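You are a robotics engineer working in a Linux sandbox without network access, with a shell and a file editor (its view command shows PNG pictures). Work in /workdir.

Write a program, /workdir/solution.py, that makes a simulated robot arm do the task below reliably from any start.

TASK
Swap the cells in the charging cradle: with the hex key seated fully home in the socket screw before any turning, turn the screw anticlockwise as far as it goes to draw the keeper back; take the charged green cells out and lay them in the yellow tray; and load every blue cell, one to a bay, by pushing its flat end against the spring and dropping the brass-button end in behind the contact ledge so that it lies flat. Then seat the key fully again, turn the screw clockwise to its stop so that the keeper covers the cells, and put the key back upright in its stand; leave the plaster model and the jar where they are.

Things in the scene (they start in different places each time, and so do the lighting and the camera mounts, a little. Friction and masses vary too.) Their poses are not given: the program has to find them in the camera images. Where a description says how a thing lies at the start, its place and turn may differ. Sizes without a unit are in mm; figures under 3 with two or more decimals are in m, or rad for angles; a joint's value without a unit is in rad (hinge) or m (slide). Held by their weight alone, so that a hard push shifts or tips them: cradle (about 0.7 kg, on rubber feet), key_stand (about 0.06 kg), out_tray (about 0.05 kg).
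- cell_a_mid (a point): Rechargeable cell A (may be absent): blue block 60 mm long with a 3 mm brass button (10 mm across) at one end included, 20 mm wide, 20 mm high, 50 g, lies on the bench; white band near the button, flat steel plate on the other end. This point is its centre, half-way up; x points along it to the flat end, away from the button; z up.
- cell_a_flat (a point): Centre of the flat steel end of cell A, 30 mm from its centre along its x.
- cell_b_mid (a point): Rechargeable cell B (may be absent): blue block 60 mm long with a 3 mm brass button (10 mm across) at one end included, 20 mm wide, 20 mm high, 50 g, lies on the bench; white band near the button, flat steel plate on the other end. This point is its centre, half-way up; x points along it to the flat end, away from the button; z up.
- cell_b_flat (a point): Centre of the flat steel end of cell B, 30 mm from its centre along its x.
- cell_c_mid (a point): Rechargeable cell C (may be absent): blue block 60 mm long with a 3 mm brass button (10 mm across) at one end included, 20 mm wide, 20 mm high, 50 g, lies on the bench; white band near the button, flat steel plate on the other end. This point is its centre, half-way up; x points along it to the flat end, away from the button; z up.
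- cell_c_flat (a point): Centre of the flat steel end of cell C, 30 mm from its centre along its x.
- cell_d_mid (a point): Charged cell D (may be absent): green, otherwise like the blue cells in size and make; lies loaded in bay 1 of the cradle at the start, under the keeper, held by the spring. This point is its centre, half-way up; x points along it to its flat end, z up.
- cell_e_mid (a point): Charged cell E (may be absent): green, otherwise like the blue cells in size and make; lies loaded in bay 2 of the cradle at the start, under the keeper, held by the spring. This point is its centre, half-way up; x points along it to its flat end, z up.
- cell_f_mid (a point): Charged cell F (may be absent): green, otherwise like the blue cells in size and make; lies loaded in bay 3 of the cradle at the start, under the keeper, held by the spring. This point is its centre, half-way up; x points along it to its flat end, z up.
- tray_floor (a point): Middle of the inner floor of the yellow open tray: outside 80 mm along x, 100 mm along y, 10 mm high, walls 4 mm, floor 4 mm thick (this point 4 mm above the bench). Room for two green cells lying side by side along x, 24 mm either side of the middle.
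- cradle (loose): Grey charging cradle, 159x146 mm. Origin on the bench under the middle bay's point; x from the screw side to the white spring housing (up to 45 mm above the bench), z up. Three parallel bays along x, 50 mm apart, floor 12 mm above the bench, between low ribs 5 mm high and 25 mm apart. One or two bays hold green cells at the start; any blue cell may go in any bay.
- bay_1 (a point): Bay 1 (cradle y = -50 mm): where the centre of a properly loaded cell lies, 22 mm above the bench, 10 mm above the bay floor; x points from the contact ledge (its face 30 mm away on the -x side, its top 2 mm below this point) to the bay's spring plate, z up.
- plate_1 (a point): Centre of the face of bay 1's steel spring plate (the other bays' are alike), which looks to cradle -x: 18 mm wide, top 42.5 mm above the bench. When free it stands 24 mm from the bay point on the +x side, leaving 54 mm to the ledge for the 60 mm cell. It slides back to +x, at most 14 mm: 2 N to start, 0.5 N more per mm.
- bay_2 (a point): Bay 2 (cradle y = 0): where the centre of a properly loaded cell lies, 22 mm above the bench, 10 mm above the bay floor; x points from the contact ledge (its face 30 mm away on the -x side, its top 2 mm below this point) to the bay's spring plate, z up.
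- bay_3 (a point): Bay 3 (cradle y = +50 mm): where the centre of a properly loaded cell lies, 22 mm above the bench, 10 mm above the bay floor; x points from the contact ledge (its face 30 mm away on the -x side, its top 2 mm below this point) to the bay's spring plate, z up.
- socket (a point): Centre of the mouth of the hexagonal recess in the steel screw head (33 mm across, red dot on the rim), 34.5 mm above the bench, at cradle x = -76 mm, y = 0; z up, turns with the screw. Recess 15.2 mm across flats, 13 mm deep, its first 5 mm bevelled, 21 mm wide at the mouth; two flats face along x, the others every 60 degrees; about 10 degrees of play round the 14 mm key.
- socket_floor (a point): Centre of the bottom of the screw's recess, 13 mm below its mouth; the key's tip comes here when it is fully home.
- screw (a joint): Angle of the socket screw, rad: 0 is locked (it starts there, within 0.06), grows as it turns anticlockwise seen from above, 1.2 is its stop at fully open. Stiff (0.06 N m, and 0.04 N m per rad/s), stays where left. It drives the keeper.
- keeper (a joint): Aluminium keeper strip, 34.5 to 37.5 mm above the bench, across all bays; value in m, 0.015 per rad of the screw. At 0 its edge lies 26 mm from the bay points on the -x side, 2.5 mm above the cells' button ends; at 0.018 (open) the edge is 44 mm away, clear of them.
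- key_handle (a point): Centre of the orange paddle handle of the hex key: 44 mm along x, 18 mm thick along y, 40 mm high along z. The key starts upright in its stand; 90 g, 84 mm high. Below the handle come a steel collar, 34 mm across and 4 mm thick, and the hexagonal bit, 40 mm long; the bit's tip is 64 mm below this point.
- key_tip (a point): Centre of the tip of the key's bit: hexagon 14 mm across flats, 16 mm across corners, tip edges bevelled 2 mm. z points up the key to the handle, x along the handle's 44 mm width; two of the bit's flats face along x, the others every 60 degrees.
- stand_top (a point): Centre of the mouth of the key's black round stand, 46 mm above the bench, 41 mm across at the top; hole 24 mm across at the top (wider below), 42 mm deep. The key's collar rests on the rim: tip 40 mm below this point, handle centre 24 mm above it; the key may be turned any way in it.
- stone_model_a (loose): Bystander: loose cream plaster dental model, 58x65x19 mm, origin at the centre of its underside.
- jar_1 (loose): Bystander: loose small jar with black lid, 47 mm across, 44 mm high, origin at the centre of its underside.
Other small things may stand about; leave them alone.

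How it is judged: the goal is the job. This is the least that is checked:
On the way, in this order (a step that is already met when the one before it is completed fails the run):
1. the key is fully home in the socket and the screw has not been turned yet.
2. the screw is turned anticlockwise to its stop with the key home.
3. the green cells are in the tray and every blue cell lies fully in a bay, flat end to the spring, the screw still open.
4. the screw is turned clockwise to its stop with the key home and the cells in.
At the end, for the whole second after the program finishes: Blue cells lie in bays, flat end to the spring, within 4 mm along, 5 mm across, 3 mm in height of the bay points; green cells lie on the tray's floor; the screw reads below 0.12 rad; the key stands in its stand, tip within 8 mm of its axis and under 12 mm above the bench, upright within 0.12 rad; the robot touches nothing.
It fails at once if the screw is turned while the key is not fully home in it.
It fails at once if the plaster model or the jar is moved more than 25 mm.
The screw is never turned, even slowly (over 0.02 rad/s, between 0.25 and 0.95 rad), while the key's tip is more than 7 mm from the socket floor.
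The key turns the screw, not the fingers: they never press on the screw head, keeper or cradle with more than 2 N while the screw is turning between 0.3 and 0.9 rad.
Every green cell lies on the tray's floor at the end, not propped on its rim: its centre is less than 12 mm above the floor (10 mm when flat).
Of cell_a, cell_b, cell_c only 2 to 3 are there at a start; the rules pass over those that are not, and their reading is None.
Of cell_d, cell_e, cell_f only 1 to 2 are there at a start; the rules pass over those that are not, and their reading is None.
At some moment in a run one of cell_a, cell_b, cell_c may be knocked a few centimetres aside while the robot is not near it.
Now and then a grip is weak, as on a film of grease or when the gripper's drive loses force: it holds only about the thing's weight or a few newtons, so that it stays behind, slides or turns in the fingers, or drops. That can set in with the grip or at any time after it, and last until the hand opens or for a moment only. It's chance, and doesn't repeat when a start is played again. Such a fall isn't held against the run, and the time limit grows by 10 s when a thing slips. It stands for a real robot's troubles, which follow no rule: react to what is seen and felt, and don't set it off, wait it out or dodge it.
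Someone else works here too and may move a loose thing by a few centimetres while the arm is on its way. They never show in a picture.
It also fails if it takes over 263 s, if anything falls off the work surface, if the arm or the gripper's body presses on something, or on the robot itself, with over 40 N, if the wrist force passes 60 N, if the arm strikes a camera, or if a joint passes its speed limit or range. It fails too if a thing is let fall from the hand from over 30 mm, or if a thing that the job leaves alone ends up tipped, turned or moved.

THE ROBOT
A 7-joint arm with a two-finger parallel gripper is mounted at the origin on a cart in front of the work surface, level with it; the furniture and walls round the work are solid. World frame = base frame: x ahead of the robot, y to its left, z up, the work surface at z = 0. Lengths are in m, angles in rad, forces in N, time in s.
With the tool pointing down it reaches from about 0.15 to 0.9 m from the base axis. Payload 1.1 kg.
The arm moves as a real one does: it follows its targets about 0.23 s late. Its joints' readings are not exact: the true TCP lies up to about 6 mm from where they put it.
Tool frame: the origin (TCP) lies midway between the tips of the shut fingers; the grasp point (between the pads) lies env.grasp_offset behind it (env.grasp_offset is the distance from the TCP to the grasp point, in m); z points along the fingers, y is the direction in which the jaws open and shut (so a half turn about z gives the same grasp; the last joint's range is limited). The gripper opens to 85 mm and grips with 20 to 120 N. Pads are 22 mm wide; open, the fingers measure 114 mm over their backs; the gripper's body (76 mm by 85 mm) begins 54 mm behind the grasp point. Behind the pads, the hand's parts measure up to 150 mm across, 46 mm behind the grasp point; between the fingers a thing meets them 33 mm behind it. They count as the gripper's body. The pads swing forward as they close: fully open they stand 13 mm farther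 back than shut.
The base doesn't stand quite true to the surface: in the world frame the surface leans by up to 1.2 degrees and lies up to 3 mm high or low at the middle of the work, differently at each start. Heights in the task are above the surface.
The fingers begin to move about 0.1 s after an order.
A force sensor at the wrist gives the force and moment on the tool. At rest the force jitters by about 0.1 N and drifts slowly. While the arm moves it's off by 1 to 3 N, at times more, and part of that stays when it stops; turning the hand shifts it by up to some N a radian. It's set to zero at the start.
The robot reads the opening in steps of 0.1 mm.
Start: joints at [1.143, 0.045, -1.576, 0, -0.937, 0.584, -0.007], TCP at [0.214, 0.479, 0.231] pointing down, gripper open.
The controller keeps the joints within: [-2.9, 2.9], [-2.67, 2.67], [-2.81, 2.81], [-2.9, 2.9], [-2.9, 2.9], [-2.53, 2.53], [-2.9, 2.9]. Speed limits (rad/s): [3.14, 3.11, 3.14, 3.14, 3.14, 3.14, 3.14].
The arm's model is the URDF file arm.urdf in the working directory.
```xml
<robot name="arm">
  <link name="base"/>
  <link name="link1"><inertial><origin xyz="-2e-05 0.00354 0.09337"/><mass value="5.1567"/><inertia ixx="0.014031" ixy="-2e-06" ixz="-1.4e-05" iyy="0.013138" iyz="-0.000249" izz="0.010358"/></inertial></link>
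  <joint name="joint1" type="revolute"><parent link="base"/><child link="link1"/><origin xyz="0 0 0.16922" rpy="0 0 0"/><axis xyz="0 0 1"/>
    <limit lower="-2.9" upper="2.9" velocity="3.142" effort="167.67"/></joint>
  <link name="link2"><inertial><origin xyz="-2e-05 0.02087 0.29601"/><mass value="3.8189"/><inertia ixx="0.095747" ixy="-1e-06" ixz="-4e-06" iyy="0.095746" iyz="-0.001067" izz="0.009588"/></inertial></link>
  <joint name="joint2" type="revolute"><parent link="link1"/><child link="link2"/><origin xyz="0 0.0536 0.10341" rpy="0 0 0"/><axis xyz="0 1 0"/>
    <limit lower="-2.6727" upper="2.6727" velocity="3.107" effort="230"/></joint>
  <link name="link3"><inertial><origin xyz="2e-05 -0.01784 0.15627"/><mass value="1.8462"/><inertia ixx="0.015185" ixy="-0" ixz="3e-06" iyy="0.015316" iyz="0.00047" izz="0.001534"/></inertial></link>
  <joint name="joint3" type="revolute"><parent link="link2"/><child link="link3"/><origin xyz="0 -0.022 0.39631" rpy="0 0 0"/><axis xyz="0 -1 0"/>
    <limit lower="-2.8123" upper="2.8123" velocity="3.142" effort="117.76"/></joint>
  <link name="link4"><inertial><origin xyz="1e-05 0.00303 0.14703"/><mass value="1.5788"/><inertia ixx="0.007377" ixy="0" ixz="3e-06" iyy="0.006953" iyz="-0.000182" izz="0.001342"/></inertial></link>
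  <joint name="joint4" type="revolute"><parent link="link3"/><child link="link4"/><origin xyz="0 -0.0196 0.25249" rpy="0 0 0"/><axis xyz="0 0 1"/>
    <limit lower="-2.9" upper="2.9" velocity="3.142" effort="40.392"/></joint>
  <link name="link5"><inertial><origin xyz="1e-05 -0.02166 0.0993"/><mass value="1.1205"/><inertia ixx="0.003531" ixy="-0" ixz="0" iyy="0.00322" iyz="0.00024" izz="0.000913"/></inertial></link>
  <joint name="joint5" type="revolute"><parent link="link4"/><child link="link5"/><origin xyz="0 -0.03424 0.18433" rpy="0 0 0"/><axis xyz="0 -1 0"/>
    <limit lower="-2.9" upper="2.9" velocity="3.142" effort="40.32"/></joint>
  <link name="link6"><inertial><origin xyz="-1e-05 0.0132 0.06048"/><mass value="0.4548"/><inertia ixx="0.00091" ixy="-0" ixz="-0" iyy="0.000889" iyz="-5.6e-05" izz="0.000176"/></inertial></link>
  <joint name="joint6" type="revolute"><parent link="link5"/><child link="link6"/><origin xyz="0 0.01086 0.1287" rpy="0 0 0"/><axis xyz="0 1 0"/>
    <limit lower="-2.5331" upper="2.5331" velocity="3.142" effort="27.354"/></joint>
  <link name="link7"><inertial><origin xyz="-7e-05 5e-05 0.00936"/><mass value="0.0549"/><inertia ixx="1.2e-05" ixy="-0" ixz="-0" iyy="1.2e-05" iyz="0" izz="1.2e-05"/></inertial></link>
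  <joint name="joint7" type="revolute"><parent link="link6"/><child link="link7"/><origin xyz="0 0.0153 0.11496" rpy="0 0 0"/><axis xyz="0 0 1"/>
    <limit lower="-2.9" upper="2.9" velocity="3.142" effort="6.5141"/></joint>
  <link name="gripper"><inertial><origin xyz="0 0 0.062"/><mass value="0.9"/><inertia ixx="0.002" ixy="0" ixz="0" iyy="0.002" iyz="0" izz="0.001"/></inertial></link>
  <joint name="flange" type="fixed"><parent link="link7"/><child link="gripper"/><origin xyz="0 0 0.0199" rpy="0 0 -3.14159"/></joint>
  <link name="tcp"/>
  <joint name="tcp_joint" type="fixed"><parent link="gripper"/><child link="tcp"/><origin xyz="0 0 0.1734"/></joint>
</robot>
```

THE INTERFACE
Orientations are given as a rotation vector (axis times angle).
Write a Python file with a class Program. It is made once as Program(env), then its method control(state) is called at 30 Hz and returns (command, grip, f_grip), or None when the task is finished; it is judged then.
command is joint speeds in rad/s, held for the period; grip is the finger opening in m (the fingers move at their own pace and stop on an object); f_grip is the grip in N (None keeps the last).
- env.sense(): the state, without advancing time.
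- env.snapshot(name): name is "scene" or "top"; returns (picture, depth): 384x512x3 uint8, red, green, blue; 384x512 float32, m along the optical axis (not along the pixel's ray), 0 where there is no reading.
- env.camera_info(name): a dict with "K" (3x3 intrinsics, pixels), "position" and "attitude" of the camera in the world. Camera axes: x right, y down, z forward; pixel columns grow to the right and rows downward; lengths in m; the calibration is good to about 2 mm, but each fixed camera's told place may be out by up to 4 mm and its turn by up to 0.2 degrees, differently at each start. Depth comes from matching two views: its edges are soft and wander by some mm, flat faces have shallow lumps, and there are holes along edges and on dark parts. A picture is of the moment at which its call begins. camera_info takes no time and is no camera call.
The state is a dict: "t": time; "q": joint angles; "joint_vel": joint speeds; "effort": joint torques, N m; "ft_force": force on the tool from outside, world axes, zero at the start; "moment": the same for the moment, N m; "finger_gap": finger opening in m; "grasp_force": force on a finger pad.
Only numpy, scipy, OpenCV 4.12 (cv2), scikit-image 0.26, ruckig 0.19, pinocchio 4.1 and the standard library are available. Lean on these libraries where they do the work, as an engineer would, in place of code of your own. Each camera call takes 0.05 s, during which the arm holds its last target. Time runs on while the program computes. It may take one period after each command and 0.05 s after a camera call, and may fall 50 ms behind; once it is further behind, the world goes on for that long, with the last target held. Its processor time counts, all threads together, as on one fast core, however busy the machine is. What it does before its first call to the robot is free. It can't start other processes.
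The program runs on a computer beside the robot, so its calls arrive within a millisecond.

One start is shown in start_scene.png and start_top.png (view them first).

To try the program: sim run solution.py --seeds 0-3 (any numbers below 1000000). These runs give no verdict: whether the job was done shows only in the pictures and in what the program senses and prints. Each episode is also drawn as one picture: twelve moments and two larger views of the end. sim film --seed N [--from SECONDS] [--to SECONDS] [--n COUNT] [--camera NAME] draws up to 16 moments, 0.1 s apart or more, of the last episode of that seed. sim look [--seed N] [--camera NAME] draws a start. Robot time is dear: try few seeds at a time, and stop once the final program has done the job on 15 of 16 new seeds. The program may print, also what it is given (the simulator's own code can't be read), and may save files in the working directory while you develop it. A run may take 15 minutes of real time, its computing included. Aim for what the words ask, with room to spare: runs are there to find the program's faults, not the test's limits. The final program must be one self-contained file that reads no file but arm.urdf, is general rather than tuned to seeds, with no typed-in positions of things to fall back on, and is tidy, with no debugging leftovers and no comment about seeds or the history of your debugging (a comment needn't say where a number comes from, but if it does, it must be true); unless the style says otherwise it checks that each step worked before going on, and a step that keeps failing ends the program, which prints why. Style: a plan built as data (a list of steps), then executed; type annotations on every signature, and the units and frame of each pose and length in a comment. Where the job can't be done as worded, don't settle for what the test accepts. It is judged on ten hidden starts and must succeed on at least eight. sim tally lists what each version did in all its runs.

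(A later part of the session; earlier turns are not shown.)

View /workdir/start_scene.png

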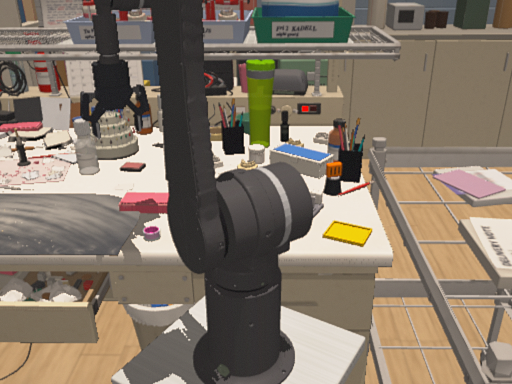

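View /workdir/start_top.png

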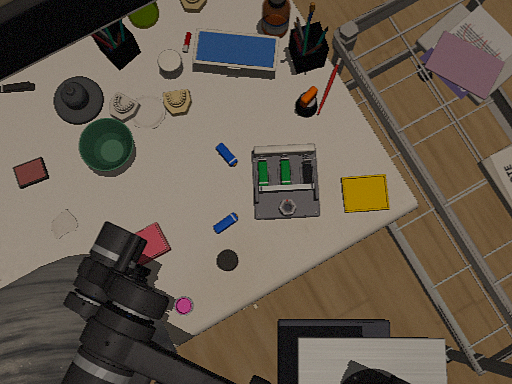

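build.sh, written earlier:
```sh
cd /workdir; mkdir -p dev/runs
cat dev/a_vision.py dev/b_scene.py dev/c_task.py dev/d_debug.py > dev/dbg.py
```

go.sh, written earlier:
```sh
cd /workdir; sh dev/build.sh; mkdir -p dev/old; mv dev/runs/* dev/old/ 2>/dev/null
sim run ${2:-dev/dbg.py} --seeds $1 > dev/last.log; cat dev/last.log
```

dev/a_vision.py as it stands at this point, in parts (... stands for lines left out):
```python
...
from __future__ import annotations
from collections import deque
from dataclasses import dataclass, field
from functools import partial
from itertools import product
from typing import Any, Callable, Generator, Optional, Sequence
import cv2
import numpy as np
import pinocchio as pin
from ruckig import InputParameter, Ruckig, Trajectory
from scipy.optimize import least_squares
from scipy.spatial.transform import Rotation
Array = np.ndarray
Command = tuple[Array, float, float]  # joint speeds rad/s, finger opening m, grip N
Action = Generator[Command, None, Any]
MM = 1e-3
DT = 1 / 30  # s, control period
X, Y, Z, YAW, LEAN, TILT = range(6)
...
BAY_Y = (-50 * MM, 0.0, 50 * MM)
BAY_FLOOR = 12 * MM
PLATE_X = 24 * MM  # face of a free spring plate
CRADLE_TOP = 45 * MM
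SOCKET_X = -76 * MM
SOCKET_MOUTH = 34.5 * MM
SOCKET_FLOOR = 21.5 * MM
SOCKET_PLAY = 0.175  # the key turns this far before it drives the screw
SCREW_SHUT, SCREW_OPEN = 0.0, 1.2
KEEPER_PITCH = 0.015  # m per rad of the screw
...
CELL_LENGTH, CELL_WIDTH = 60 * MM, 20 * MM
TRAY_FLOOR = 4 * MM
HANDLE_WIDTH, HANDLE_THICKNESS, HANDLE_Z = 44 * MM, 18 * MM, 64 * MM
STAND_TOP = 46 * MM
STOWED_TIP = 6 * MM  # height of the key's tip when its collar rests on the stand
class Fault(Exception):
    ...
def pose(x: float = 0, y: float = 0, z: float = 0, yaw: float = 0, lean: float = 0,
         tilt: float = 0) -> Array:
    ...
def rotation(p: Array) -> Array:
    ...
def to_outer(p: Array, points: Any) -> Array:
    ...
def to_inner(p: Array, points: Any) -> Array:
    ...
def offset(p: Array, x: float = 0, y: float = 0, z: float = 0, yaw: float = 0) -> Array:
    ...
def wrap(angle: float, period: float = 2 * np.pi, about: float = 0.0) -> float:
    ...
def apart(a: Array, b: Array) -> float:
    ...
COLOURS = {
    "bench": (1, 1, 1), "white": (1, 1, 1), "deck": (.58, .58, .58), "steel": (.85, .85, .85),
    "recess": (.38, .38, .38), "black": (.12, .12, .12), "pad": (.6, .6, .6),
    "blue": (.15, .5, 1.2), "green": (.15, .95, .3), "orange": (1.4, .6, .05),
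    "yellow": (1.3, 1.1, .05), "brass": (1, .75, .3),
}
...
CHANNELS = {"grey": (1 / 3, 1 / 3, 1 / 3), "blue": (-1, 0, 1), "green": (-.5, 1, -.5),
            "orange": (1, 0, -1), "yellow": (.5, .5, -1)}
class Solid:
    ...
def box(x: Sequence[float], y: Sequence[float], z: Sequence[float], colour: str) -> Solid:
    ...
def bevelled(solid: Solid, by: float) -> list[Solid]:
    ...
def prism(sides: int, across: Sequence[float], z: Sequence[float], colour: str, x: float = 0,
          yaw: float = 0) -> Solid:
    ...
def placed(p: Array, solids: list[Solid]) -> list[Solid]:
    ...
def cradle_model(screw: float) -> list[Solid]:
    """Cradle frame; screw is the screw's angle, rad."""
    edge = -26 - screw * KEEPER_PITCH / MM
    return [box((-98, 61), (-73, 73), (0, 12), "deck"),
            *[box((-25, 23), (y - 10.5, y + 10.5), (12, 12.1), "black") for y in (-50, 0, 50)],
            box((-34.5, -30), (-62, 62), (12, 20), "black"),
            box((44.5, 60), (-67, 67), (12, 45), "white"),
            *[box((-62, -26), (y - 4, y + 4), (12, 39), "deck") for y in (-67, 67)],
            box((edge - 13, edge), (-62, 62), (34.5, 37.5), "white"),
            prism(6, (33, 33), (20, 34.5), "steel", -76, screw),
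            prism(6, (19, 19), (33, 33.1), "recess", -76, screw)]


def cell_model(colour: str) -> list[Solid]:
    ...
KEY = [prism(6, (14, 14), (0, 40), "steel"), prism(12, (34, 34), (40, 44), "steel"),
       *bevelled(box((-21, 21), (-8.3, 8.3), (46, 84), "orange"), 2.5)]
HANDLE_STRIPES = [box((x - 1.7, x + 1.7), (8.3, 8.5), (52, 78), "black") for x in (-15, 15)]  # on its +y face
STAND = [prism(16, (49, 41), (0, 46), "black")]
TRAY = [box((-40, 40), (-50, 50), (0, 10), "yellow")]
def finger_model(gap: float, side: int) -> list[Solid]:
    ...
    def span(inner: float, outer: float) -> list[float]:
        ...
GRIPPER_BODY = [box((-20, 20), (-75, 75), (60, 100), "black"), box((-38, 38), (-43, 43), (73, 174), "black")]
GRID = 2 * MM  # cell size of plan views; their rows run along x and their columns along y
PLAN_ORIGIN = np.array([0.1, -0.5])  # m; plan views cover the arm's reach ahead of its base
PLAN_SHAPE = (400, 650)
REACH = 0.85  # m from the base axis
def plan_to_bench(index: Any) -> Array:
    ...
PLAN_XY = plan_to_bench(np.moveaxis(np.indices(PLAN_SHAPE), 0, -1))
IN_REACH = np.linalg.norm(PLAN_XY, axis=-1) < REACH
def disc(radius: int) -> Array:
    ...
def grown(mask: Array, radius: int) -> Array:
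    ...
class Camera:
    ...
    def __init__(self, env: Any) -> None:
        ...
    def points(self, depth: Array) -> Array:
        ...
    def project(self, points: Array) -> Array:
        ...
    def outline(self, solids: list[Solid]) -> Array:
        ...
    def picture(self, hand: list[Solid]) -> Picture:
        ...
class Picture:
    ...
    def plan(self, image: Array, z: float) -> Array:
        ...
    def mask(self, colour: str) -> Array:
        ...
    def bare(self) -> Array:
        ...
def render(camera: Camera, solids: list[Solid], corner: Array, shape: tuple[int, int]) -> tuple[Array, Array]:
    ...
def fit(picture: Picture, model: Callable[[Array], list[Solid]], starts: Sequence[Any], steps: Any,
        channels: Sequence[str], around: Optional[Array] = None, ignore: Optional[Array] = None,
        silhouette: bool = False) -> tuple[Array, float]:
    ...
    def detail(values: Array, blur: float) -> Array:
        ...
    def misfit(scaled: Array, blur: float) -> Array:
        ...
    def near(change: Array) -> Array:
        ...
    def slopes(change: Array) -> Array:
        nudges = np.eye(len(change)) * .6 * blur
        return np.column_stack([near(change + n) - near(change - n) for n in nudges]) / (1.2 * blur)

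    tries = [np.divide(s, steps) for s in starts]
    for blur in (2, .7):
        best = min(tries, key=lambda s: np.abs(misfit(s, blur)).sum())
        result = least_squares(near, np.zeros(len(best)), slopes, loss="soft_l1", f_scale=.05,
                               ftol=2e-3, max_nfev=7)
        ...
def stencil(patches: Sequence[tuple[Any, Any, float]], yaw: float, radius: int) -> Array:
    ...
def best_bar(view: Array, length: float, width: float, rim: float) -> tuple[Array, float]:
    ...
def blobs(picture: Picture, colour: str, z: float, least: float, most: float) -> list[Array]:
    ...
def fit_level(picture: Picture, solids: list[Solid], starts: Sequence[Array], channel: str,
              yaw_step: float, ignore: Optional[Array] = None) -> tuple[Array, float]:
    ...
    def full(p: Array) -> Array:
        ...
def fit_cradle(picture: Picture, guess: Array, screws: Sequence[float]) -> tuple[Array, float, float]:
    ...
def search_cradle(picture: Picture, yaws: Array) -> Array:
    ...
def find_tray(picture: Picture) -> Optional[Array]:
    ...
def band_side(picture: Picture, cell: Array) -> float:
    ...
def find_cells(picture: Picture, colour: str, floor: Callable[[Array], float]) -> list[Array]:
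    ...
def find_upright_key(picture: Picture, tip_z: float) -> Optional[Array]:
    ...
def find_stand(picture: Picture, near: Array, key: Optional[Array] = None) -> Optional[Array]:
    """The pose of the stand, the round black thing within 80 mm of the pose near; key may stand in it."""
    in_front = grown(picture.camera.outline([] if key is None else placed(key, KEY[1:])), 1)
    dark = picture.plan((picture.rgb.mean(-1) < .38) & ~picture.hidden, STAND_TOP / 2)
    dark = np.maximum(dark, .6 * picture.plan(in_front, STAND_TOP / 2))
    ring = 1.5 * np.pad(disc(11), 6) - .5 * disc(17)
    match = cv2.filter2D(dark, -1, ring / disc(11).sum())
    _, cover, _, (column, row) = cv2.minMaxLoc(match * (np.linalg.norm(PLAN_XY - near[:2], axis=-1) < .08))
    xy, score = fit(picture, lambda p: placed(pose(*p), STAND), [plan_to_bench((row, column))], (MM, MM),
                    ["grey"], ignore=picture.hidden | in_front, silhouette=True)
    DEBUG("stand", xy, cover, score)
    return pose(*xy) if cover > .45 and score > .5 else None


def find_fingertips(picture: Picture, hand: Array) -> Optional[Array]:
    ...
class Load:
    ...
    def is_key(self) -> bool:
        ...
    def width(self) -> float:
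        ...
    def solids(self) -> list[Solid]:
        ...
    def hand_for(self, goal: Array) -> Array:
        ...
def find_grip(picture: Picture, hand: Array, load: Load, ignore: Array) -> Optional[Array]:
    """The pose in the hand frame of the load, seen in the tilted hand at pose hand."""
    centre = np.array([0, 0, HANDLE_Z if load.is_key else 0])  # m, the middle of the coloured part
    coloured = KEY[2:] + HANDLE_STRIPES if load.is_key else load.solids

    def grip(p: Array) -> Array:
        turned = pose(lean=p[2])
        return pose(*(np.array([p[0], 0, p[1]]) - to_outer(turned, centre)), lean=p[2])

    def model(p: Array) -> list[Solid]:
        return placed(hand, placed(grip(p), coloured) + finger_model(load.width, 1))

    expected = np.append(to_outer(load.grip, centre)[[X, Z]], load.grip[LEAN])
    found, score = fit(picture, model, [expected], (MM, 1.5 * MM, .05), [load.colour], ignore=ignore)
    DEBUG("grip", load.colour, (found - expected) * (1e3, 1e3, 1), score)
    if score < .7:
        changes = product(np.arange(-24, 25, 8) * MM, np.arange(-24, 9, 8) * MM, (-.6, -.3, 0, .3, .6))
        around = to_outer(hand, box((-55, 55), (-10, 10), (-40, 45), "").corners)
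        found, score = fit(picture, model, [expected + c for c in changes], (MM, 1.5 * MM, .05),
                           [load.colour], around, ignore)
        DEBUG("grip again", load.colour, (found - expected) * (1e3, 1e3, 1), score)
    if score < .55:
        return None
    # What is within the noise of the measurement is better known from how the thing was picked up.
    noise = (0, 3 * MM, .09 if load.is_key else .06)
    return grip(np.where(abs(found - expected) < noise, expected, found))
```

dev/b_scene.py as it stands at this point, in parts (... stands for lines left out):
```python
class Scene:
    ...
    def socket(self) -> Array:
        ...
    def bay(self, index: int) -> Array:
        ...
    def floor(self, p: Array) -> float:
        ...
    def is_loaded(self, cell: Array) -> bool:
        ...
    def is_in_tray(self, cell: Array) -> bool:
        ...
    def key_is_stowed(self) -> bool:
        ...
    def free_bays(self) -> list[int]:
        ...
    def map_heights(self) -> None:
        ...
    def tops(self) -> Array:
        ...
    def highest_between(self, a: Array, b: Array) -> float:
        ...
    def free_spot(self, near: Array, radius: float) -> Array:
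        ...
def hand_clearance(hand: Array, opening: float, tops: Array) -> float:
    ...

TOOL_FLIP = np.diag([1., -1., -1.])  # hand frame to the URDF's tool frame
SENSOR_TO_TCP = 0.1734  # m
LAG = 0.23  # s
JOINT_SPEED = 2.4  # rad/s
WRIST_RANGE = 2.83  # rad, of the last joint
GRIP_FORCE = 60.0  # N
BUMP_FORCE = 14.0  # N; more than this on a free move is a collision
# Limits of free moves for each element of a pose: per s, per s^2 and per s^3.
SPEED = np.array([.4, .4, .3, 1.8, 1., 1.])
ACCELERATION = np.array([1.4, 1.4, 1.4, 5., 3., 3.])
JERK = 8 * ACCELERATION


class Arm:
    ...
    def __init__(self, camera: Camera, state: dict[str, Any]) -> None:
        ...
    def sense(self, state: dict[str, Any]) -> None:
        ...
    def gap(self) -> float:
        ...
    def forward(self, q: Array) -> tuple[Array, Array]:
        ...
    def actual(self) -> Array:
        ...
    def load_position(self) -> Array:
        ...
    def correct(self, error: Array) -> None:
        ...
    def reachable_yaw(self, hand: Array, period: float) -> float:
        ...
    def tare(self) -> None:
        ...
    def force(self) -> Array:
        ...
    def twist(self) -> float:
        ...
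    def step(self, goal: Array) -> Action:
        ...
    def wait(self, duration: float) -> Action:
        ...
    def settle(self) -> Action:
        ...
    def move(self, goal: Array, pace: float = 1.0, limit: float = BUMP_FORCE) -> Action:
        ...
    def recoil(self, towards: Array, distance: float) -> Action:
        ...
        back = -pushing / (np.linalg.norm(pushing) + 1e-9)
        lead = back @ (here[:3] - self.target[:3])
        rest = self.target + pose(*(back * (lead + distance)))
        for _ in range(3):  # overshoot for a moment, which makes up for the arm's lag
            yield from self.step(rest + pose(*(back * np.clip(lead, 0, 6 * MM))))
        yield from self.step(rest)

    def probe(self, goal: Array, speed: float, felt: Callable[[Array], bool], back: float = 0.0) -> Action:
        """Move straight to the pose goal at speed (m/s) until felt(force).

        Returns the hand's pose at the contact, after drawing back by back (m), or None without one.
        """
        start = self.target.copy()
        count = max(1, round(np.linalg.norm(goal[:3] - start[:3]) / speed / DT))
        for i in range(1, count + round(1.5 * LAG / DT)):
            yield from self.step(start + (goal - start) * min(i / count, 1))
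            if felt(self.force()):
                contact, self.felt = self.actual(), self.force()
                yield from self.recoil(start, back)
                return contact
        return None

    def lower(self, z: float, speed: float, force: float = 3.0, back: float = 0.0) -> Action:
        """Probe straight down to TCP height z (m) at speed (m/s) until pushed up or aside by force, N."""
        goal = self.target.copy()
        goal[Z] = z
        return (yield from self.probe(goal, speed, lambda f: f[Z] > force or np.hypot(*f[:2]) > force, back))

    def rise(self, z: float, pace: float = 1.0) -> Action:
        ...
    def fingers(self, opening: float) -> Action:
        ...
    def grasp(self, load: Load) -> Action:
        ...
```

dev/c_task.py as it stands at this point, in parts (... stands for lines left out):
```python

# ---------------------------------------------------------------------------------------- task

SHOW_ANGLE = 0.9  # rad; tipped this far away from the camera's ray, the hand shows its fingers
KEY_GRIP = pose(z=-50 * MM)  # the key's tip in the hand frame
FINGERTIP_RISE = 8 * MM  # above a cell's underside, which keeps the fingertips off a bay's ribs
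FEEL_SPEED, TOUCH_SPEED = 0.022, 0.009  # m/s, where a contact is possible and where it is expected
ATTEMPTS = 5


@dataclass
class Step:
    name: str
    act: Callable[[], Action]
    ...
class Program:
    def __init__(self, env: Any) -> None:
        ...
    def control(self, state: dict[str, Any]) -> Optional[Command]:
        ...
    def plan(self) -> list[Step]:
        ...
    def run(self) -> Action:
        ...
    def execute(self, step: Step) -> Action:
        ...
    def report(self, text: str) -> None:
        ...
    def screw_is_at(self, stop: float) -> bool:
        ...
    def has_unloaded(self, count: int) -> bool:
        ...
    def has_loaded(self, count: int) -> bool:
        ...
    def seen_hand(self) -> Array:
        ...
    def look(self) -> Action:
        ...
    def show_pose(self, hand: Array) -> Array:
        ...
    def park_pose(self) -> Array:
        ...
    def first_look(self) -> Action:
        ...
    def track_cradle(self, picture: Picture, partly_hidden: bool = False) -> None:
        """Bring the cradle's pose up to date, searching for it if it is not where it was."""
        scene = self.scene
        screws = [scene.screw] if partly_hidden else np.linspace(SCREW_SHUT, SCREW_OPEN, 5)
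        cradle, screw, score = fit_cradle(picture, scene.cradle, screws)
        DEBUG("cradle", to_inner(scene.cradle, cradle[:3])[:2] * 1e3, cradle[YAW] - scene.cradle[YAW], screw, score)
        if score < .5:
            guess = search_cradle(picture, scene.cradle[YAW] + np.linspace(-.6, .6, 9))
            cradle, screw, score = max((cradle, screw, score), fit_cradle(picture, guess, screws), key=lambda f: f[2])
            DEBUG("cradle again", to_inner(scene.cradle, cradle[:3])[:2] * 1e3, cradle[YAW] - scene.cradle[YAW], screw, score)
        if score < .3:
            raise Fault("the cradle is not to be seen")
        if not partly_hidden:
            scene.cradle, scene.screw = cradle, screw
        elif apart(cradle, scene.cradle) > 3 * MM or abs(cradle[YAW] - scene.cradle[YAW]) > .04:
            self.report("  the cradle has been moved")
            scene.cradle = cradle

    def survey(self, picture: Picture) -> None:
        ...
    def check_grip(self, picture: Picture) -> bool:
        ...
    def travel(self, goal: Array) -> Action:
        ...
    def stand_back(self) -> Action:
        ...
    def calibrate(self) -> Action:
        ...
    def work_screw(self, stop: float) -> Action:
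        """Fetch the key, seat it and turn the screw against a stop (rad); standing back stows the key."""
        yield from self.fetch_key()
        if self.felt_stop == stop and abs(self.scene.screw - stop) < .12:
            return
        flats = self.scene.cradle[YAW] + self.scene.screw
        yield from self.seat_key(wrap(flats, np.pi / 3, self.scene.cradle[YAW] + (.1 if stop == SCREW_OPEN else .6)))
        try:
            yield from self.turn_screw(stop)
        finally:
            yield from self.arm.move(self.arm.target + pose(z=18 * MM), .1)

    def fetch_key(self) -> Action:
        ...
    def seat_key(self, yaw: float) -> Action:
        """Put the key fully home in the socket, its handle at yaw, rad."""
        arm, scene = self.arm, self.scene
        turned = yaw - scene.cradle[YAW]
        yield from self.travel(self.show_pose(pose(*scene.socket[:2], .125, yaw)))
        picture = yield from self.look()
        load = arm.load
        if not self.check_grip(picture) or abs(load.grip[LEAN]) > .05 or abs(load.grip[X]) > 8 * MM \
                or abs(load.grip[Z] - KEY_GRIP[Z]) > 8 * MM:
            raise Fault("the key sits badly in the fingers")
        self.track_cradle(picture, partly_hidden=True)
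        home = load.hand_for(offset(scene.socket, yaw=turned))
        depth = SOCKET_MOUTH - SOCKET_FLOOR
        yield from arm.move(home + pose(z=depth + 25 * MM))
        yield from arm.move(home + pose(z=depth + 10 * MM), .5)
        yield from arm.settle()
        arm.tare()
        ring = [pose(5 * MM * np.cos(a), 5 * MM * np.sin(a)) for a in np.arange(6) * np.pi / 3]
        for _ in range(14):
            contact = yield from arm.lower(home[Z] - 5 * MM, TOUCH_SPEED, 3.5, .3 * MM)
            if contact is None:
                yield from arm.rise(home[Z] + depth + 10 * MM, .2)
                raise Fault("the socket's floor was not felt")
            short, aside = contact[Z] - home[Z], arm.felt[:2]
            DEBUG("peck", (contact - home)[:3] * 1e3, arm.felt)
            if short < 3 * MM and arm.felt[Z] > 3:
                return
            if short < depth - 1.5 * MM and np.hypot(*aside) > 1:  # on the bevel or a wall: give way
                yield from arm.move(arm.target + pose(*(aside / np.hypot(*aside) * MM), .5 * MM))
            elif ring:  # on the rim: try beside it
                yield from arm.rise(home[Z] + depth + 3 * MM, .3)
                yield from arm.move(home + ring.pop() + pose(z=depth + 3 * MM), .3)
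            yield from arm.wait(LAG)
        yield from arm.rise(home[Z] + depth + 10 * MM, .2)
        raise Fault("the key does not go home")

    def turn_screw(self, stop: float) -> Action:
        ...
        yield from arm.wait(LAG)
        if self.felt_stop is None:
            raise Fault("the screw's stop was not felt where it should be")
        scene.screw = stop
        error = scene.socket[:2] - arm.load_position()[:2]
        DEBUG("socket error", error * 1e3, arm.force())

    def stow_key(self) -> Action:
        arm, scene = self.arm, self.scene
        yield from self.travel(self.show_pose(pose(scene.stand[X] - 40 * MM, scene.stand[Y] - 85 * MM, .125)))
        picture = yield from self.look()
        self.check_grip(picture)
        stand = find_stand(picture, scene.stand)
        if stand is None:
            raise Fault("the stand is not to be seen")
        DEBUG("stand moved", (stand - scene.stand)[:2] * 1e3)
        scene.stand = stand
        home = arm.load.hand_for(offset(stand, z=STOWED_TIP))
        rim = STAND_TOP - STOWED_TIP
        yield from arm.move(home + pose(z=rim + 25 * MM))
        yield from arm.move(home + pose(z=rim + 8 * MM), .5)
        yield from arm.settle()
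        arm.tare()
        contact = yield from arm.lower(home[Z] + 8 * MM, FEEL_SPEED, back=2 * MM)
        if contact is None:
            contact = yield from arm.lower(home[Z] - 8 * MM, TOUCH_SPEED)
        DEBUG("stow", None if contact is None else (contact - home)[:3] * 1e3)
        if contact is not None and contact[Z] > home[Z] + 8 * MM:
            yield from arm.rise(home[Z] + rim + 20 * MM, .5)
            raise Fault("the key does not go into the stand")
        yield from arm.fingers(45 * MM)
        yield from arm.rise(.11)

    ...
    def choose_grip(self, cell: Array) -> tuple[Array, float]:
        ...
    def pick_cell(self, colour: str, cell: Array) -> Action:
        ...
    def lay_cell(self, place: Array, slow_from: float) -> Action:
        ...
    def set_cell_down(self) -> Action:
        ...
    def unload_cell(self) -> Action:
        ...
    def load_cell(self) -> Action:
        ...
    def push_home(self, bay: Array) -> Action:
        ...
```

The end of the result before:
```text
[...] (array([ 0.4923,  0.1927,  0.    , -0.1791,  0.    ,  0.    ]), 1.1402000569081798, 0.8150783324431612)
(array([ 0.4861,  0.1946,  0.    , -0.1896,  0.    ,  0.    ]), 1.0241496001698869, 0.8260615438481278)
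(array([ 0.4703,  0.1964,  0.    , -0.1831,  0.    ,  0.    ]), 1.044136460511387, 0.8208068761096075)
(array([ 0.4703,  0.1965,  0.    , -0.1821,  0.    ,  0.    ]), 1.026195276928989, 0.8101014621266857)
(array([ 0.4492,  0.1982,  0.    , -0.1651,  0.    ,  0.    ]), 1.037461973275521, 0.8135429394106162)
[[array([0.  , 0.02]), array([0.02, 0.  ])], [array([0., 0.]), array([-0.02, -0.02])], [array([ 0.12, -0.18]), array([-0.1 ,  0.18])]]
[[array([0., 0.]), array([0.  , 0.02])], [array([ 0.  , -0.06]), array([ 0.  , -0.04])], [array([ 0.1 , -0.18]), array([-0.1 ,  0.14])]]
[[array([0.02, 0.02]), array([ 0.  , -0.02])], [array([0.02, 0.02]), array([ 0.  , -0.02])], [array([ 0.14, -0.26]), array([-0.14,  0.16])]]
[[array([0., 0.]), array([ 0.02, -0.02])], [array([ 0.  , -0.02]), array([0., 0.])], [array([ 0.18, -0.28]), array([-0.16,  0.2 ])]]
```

```bash
cd /workdir; python - <<'E'
s=open('dev/a_vision.py').read()
s=s.replace("box((edge - 13, edge)","box((edge - 12, edge + .5)")
s=s.replace("ftol=2e-3, max_nfev=7)","x_scale=2 * blur, ftol=2e-3, max_nfev=7)")
s=s.replace('''    xy, score = fit(picture, lambda p: placed(pose(*p), STAND), [plan_to_bench((row, column))], (MM, MM),
                    ["grey"], ignore''','''    starts = plan_to_bench((row, column)) + np.array(list(product((0, -5, 5, 10), (0, -5, 5)))) * MM
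    around = to_outer(pose(*starts[0]), prism(8, (62, 56), (0, 46), "").corners)
    xy, score = fit(picture, lambda p: placed(pose(*p), STAND), starts, (MM, MM),
                    ["grey"], around, ignore''')
s=s.replace("noise = (0, 3 * MM, .09 if load.is_key else .06)","noise = (3 * MM, 3 * MM, .09) if load.is_key else (1.5 * MM, 3 * MM, .06)")
open('dev/a_vision.py','w').write(s)

s=open('dev/b_scene.py').read()
a=s.index('    def probe(');b=s.index('    def lower(')
s=s[:a]+'''    def yielding(self) -> Array:
        """The level change of pose that gives way to the force on the hand for one period."""
        return pose(*np.clip(GIVE * self.force()[:2], -5 * MM, 5 * MM) * DT)

    def probe(self, goal: Array, speed: float, felt: Callable[[Array], bool], back: float = 0.0,
              give_way: bool = False) -> Action:
        """Move straight to the pose goal at speed (m/s) until felt(force), yielding sideways if give_way.

        Returns the hand's pose at the contact, after drawing back by back (m), or None without one.
        """
        way = goal - self.target
        count = max(1, round(np.linalg.norm(way[:3]) / speed / DT))
        for i in range(count + round(1.5 * LAG / DT)):
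            yield from self.step(self.target + (i < count) * way / count + give_way * self.yielding())
            if felt(self.force()):
                contact, self.felt = self.actual(), self.force()
                yield from self.recoil(self.target - way, back)
                return contact
        return None

'''+s[b:]
s=s.replace("BUMP_FORCE = ","GIVE = 0.9 * MM  # m/s per N, the rate of giving way to a side force\nBUMP_FORCE = ")
open('dev/b_scene.py','w').write(s)

s=open('dev/c_task.py').read()
a=s.index('        screws = [scene.screw]');b=s.index('        if score < .3:')
s=s[:a]+'''        screws = [scene.screw] if partly_hidden else np.linspace(SCREW_SHUT, SCREW_OPEN, 5)
        cradle, screw, score = fit_cradle(picture, scene.cradle, screws)
        DEBUG("cradle", to_inner(scene.cradle, cradle[:3])[:2] * 1e3, cradle[YAW] - scene.cradle[YAW], screw, score)
        if score < .6 or apart(cradle, scene.cradle) > 3 * MM:
            guess = search_cradle(picture, scene.cradle[YAW] + np.linspace(-.6, .6, 9))
            cradle, screw, score = max((cradle, screw, score), fit_cradle(picture, guess, screws), key=lambda f: f[2])
            DEBUG("cradle again", to_inner(scene.cradle, cradle[:3])[:2] * 1e3, cradle[YAW] - scene.cradle[YAW], screw, score)
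'''+s[b:]
s=s.replace('''        try:
            yield from self.turn_screw(stop)
        finally:
            yield from self.arm.move(self.arm.target + pose(z=18 * MM), .1)
''','''        stopped = yield from self.turn_screw(stop)
        yield from self.withdraw_key()
        if not stopped:
            raise Fault("the screw's stop was not felt where it should be")
''')
a=s.index('        for _ in range(14):');b=s.index('    def stow_key(')
s=s[:a]+'''        for _ in range(10):
            contact = yield from arm.probe(pose(*arm.target[:2], home[Z] - 5 * MM, *home[YAW:]), TOUCH_SPEED,
                                           lambda force: force[Z] > 5, back=MM, give_way=True)
            if contact is None:
                break
            short, aside = contact[Z] - home[Z], arm.felt[:2]
            DEBUG("peck", (contact - home)[:3] * 1e3, arm.felt)
            if short < 3.5 * MM:
                return
            if short < depth and np.hypot(*aside) > 1:  # on the bevel: go the way that it pushes
                yield from arm.move(arm.target + pose(*(aside / np.hypot(*aside) * MM)))
            elif ring:  # on the rim: try beside it
                yield from arm.rise(home[Z] + depth + 4 * MM, .3)
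                yield from arm.move(home + ring.pop() + pose(z=depth + 4 * MM), .3)
            yield from arm.wait(LAG)
        yield from arm.rise(home[Z] + depth + 10 * MM, .1)
        raise Fault("the key does not go home")

    def twist_key(self, angle: float, floor: float) -> Action:
        """One period of turning the seated key by angle (rad) about its own axis.

        The hand gives way to side forces, and keeps the key lightly on the socket's floor, which it
        met at TCP height floor, m.
        """
        arm = self.arm
        key = pose(*to_outer(arm.target, arm.load.grip[:3]), arm.target[YAW] + angle) + arm.yielding()
        if arm.actual()[Z] > floor + .6 * MM:
            key[Z] -= 2 * MM * DT
        elif arm.force()[Z] > 4:
            key[Z] += 2 * MM * DT
        yield from arm.step(arm.load.hand_for(key))

    def turn_screw(self, stop: float) -> Action:
        """Turn the seated key until the screw resists, then slacken it; True if that was at the stop, rad."""
        arm, scene = self.arm, self.scene
        load, sign, floor = arm.load, 1 if stop == SCREW_OPEN else -1, arm.actual()[Z]
        end = arm.target[YAW] + stop - scene.screw + sign * SOCKET_PLAY  # the hand's yaw at the stop, rad
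        self.felt_stop = None
        speed, resisted = 0.0, 0  # rad/s; periods running with more than the screw's friction
        while resisted < 3 and (left := sign * (end - arm.target[YAW])) > -.55:
            speed = min(speed + 1.5 * DT, np.clip(.3 + 2 * left, .3, .65))
            yield from self.twist_key(sign * speed * DT, floor)
            resisted = resisted + 1 if -sign * arm.twist() > STOP_TORQUE else 0
            if arm.gap > load.width + MM:
                self.report("  the key is turning in the fingers; gripping again")
                yield from arm.fingers(arm.gap + 4 * MM)
                yield from arm.grasp(load)
                speed = 0.0
        DEBUG("stop", sign * (end - arm.actual()[YAW]), (arm.load_position() - scene.socket[:3]) * 1e3, arm.twist())
        if resisted >= 3 and sign * (end - arm.actual()[YAW]) < .1:
            self.felt_stop = scene.screw = stop
        # A key that still bears on the flats wedges in the socket: go back to the middle of the play.
        slack = arm.target[YAW] - sign * .5
        for _ in range(round(2.5 / DT)):
            if -sign * arm.twist() < .025:
                slack = sign * max(sign * slack, sign * arm.actual()[YAW] - SOCKET_PLAY)
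            if sign * (arm.target[YAW] - slack) < 0:
                break
            yield from self.twist_key(-sign * .4 * DT, floor)
        for _ in range(round(1.5 * LAG / DT)):
            yield from self.twist_key(0, floor)
        DEBUG("socket error", (scene.socket[:2] - arm.load_position()[:2]) * 1e3, arm.force(), arm.twist(), sign * (end - arm.actual()[YAW]))
        return self.felt_stop == stop

    def withdraw_key(self) -> Action:
        """Lift the key out of the socket, easing it if it sticks."""
        arm = self.arm
        out = arm.actual()[Z] + SOCKET_MOUTH - SOCKET_FLOOR + 3 * MM
        for _ in range(4):
            goal = pose(*arm.target[:2], out, *arm.target[YAW:])
            if (yield from arm.probe(goal, 1.5 * TOUCH_SPEED, lambda force: force[Z] < -3.5, 2 * MM, True)) is None:
                return
            DEBUG("sticks", arm.felt, arm.twist())
            for _ in range(round(.6 / DT)):
                yield from self.twist_key(np.clip(4 * arm.twist(), -.2, .2) * DT, np.inf)

'''+s[b:]
s=s.replace("ATTEMPTS = 5","STOP_TORQUE = 0.16  # N m, about twice what it takes to turn the screw\nATTEMPTS = 5")
open('dev/c_task.py','w').write(s)
E
OMP_NUM_THREADS=1 python dev/t6.py | cut -c1-150 | head -24; sed -i 's/^cd \/workdir; sh dev\/build.sh;/cd \/workdir; sh dev\/build.sh;/' dev/go.sh; sh dev/go.sh 0; grep -v -E '\.[0-9] (blue|green) \[' dev/runs/*.txt
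```

```text
    ('stand', array([0.6729, 0.15  ]), 0.7461154460906982, 0.9792106110889724)
    ('stand', array([0.6734, 0.2561]), 0.7332803606987, 0.9807674701728148)
    ('stand', array([0.6662, 0.2509]), 0.7446579337120056, 0.9704174793547269)
    ('stand', array([0.625 , 0.1865]), 0.7361118793487549, 0.9790085923796061)
    ('stand', array([0.6171, 0.2683]), 0.7200755476951599, 0.981775600705707)
    ('stand', array([0.6769, 0.2371]), 0.7462242841720581, 0.962367143074895)
    ('stand', array([0.6181, 0.1802]), 0.7263888716697693, 0.9694289827947103)
    ('stand', array([0.649 , 0.1688]), 0.7226575016975403, 0.9787754011612145)
3 44 0 [-0.3229  0.7085  0.9635] [0.5434 0.2432 0.0077] [[-0.1  0.   0.4 -0.1 -1.   0.1 -1.3 -0.7]
 [ 0.6  0.7  0.3  1.   1.   0.7  0.4  0.9]]
[0.556  0.2461 0.     0.0352] 0.02872235173933816 0.7718632133385473 0.2150876522064209 [array([ 1.6218, 49.4353]), array([  1.8619, -49.6559])]
[ 0.4952  0.1941  0.     -0.1954] -0.01423550907391938 0.8183165666724744 0.20235705375671387 [array([1.6108, 0.3465])]
[0.5005 0.3144 0.     0.1787] 0.016910969001777864 0.8134185351541563 0.20462965965270996 [array([  1.7004, -49.9949])]
[ 0.4968  0.1825  0.     -0.1627] 0.11981545155293218 0.6779197641600551 0.18112444877624512 [array([0.5676, 0.8054])]
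[ 0.4821  0.1983  0.     -0.1498] 0.001731992341418573 0.8030300985974661 0.2335209846496582 [array([ 2.0279, 49.3956])]
[ 0.4739  0.1891  0.     -0.0501] 0.010809899822718926 0.7215483574626216 0.18598580360412598 [array([1.3228, 0.2633]), array([ 1.7701, 49.4844])]
[ 0.4784  0.184   0.     -0.0876] -0.0027030427687376197 0.7463851125609182 0.20325851440429688 [array([2.3654, 0.2059])]
[ 0.5236  0.2378  0.     -0.1072] 0.016694686187857917 0.8201770826680104 0.21625518798828125 [array([  1.6999, -49.5088]), array([ 2.0496, -0.1142])]
(array([ 0.4923,  0.1926,  0.    , -0.1791,  0.    ,  0.    ]), 1.1968570581412055, 0.8211004820100152)
(array([ 0.4861,  0.1946,  0.    , -0.1891,  0.    ,  0.    ]), 1.0899067461763225, 0.8304642842369866)
(array([ 0.4703,  0.1965,  0.    , -0.1834,  0.    ,  0.    ]), 1.085572722942523, 0.8273086083489891)
(array([ 0.4703,  0.1965,  0.    , -0.1833,  0.    ,  0.    ]), 1.082781283781679, 0.8144869533726944)
(array([ 0.4492,  0.1982,  0.    , -0.1651,  0.    ,  0.    ]), 1.0989935255205023, 0.8200638451734528)
[[array([0.  , 0.02]), array([0.02, 0.  ])], [array([0., 0.]), array([-0.02, -0.02])], [array([ 0.12, -0.18]), array([-0.1 ,  0.18])]]
seed 0: ran (171.87 s, 9.69 s of it while the program computed)
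  peaks (forces smoothed over 0.04 s; joint_speed as a share of its limit): {'wrist_N': 19.39, 'joint_speed': 0.46}; upsets: ['cell_a knocked at 46.3 s']
  printed:
    dev/runs/1799223665970
       1.5 s  match the arm to the camera
      13.2 s  open the keeper
      37.7 s    the screw's stop was not felt where it should be
      49.8 s  open the keeper
      75.1 s    the screw's stop was not felt where it should be
      87.0 s  open the keeper
     110.7 s    the screw's stop was not felt where it should be
     122.6 s  open the keeper
     133.0 s    the key sits badly in the fingers
     145.2 s  open the keeper
     156.4 s    the key sits badly in the fingers
     169.7 s  stopped: could not open the keeper in 5 attempts; last: the key sits badly in the fingers
seed 0 drawn, picture: /workdir/pics/film_14_0.png
1 run
        1.5 cradle [0.0041, 0.0011] -0.0 -0.0019 0.8224
        1.5 key [0.6736, 0.2566, 0.006, 0.0084, 0.0, 0.0] 0.9703
        1.5 stand [0.6735, 0.2561] 0.7355 0.9791
        1.5 survey [[1.8467, 0.4872]] []
1.5 match the arm to the camera
        10.3 tips [0.0019, -0.0015] 0.9367
        10.3 tips [0.0019, -0.0015] 0.9511
        10.3 shift [0.384, 0.314, 0.0, 0.0, 0.0, 0.0] [1.882, -1.4663, 7.9069]
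        13.2 cradle [0.0021, 0.0008] 0.0 -0.0003 0.8218
        13.2 key [0.6733, 0.2566, 0.006, 0.0092, 0.0, 0.0] 0.9711
        13.2 stand [0.6734, 0.2561] 0.7327 0.9796
        13.2 survey [[1.8978, 0.4793]] []
13.2 open the keeper
        15.9 key [0.6735, 0.2566, 0.006, 0.0084, 0.0, 0.0] 0.9702
        20.0 grasp 17.228 58.9143 [-0.5069, -0.0482, 2.8715]
        23.2 grip orange [-1.2821, -1.8347, -0.1007] 0.6872
        23.2 grip again orange [-1.2446, -2.0629, -0.0611] 0.6676
        23.2 cradle [-0.0136, -0.1466] 0.0026 -0.0104 0.8235
        28.8 peck [0.6535, 0.1978, 1.9943] [-1.1884, -0.9593, 7.716]
        33.1 stop -0.4916 [1.7592, -1.5286, 2.2115] -0.0479
        33.9 socket error [-1.6063, 2.7639] [-1.8845, 0.2192, -3.6714] 0.0828 -0.3489
        34.1 sticks [-1.8789, 0.2635, -3.7589] 0.0661
        34.9 sticks [-1.1721, -0.7043, -3.7617] 0.0029
        36.1 sticks [1.9288, 0.1388, -3.9751] 0.0241
        37.1 sticks [-2.315, 0.0722, -3.9273] 0.0264
37.7   the screw's stop was not felt where it should be
        40.3 grip orange [-1.5055, -1.3428, -0.0228] 0.6382
        40.3 grip again orange [-1.4956, -1.2987, -0.0179] 0.6127
        40.3 stand [0.673, 0.2561] 0.7871 0.9012
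        40.3 stand moved [-0.3495, -0.0194]
        46.4 stow [0.6015, 0.1012, 0.0224]
        49.8 cradle [-3.452, -1.3778] 0.0066 1.0366 0.8347
        49.8 cradle again [-3.422, -1.3648] 0.0062 1.0364 0.8358
        49.8 key [0.6732, 0.2562, 0.006, 0.0053, 0.0, 0.0] 0.9765
        49.8 stand [0.6735, 0.256] 0.7342 0.9665
        49.8 survey [[0.5332, 0.4987]] []
49.8 open the keeper
        52.8 key [0.673, 0.2562, 0.006, 0.0072, 0.0, 0.0] 0.9771
        56.9 grasp 17.228 58.9251 [-0.7228, -0.4948, 4.3233]
        60.1 grip orange [0.7503, -2.0807, -0.0643] 0.6108
        60.1 grip again orange [3.2975, -2.5646, 0.0419] 0.6064
        60.1 cradle [-0.08, -0.0035] 0.0017 1.0372 0.8373
        64.9 peck [1.9697, 0.4935, 9.0871] [2.5466, -1.3461, 5.7913]
        65.6 peck [1.7798, 0.2875, 8.7282] [6.188, 0.2107, 5.0761]
        67.5 peck [4.3134, -0.2272, 2.0251] [-2.4782, -1.754, 10.034]
        70.2 stop -0.4867 [3.2662, 0.9774, 2.2481] -0.0485
        71.0 socket error [-2.9278, -0.2958] [1.134, 0.7477, -4.3938] 0.0596 -0.3462
        71.2 sticks [0.9862, 0.8223, -4.2442] 0.07
        72.3 sticks [1.0355, -0.2102, -3.645] 0.0748
        73.5 sticks [-1.1311, 1.2128, -3.7024] 0.0621
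        74.5 sticks [1.0797, 0.9359, -3.9077] 0.0598
75.1   the screw's stop was not felt where it should be
        77.6 grip orange [-0.2977, -1.6728, -0.0532] 0.538
        77.6 grip again orange [-0.3871, -1.697, -0.0401] 0.4987
        77.6 stand [0.6726, 0.2558] 0.7819 0.8946
        77.6 stand moved [-0.8652, -0.2488]
        83.7 stow [0.6186, 0.1126, 0.2739]
        87.0 cradle [-19.6879, -0.5575] -0.0204 -0.7278 0.4987
        87.0 cradle again [-19.4209, -0.6173] -0.0183 1.0266 0.8268
        87.0 key [0.6701, 0.2556, 0.006, 0.0025, 0.0, 0.0] 0.9744
        87.0 stand [0.6729, 0.2559] 0.7082 0.9648
        87.0 survey [[0.8265, 0.3965]] []
87.0 open the keeper
        90.1 key [0.6707, 0.2556, 0.006, 0.0011, 0.0, 0.0] 0.9805
        94.2 grasp 17.228 58.7398 [-0.7104, 0.4501, 2.8411]
        97.4 grip orange [-1.024, -1.9976, -0.0188] 0.6397
        97.4 grip again orange [-1.2623, -1.9851, -0.0255] 0.6212
        97.4 cradle [-0.0056, -0.0626] 0.0006 1.0464 0.8395
        102.9 peck [1.3805, 0.1249, 1.9924] [1.0792, -1.5711, 8.5672]
        105.6 stop -0.4935 [1.3238, -0.7881, 3.1051] -0.0412
        106.4 socket error [-1.2967, 0.7784] [-2.1777, -1.4009, 8.5485] 0.0822 -0.3535
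        106.9 sticks [1.3798, 0.2148, -3.8088] 0.0744
        108.1 sticks [1.905, 1.1294, -3.9179] 0.0651
        109.1 sticks [-0.217, -0.0205, -3.8919] 0.0711
        110.1 sticks [1.3879, -0.6814, -3.6109] 0.0777
110.7   the screw's stop was not felt where it should be
        113.1 grip orange [-1.6792, -1.2311, 0.0005] 0.601
        113.1 grip again orange [-1.9852, -0.9625, -0.0055] 0.5812
        113.1 stand [0.6694, 0.2541] 0.7878 0.9143
        113.1 stand moved [-3.4622, -1.7298]
        119.2 stow [0.6294, 0.0997, 0.0997]
        122.6 cradle [-26.4484, -2.8739] -0.0073 -0.7406 0.4972
        122.6 cradle again [-26.2163, -2.9226] -0.0087 1.0284 0.8462
        122.6 key [0.6696, 0.254, 0.006, 0.011, 0.0, 0.0] 0.9668
        122.6 stand [0.6698, 0.2541] 0.723 0.9739
        122.6 survey [[0.6117, 0.3263]] []
122.6 open the keeper
        125.7 key [0.6695, 0.254, 0.006, 0.0082, 0.0, 0.0] 0.9686
        129.8 grasp 17.228 58.7676 [-0.6972, 0.3891, 2.6372]
        133.0 grip orange [0.9208, -5.901, -0.0762] 0.5351
        133.0 grip again orange [2.0926, -6.3658, -0.0201] 0.5276
133.0   the key sits badly in the fingers
        135.5 grip orange [-2.1573, -4.6175, -0.0148] 0.6193
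        135.5 grip again orange [-2.1047, -4.4252, -0.0109] 0.614
        135.5 stand [0.6682, 0.2537] 0.7803 0.904
        135.5 stand moved [-1.5705, -0.4523]
        141.8 stow [0.6098, 0.0855, -2.0714]
        145.2 cradle [0.0019, 0.0457] 0.0002 1.0315 0.8399
        145.2 key [0.6685, 0.2534, 0.006, 0.002, 0.0, 0.0] 0.9812
        145.2 stand [0.6687, 0.2536] 0.7277 0.9686
        145.2 survey [[0.6146, 0.3309]] []
145.2 open the keeper
        148.5 key [0.6674, 0.2534, 0.006, -0.0002, 0.0, 0.0] 0.9729
        152.7 grasp 17.228 58.766 [-0.9398, 0.4644, 3.083]
        156.4 grip orange [-0.0114, -2.1734, -0.0621] 0.5603
        156.4 grip again orange [0.8865, -2.8009, -0.0224] 0.5098
156.4   the key sits badly in the fingers
        159.5 grip orange [-2.0667, -1.3093, -0.0422] 0.5311
        159.5 grip again orange [-2.4512, -1.3727, -0.0149] 0.5355
        159.5 stand [0.6673, 0.2531] 0.7845 0.9103
        159.5 stand moved [-1.4594, -0.4501]
        165.7 stow [0.5992, 0.0924, -0.0257]
        169.7 cradle [-0.0132, -0.0272] -0.0005 1.0299 0.8404
        169.7 key [0.6675, 0.2532, 0.006, 0.0159, 0.0, 0.0] 0.9589
        169.7 stand [0.6676, 0.2531] 0.7149 0.9772
        169.7 survey [[0.6149, 0.3776]] []
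169.7 stopped: could not open the keeper in 5 attempts; last: the key sits badly in the fingers
```

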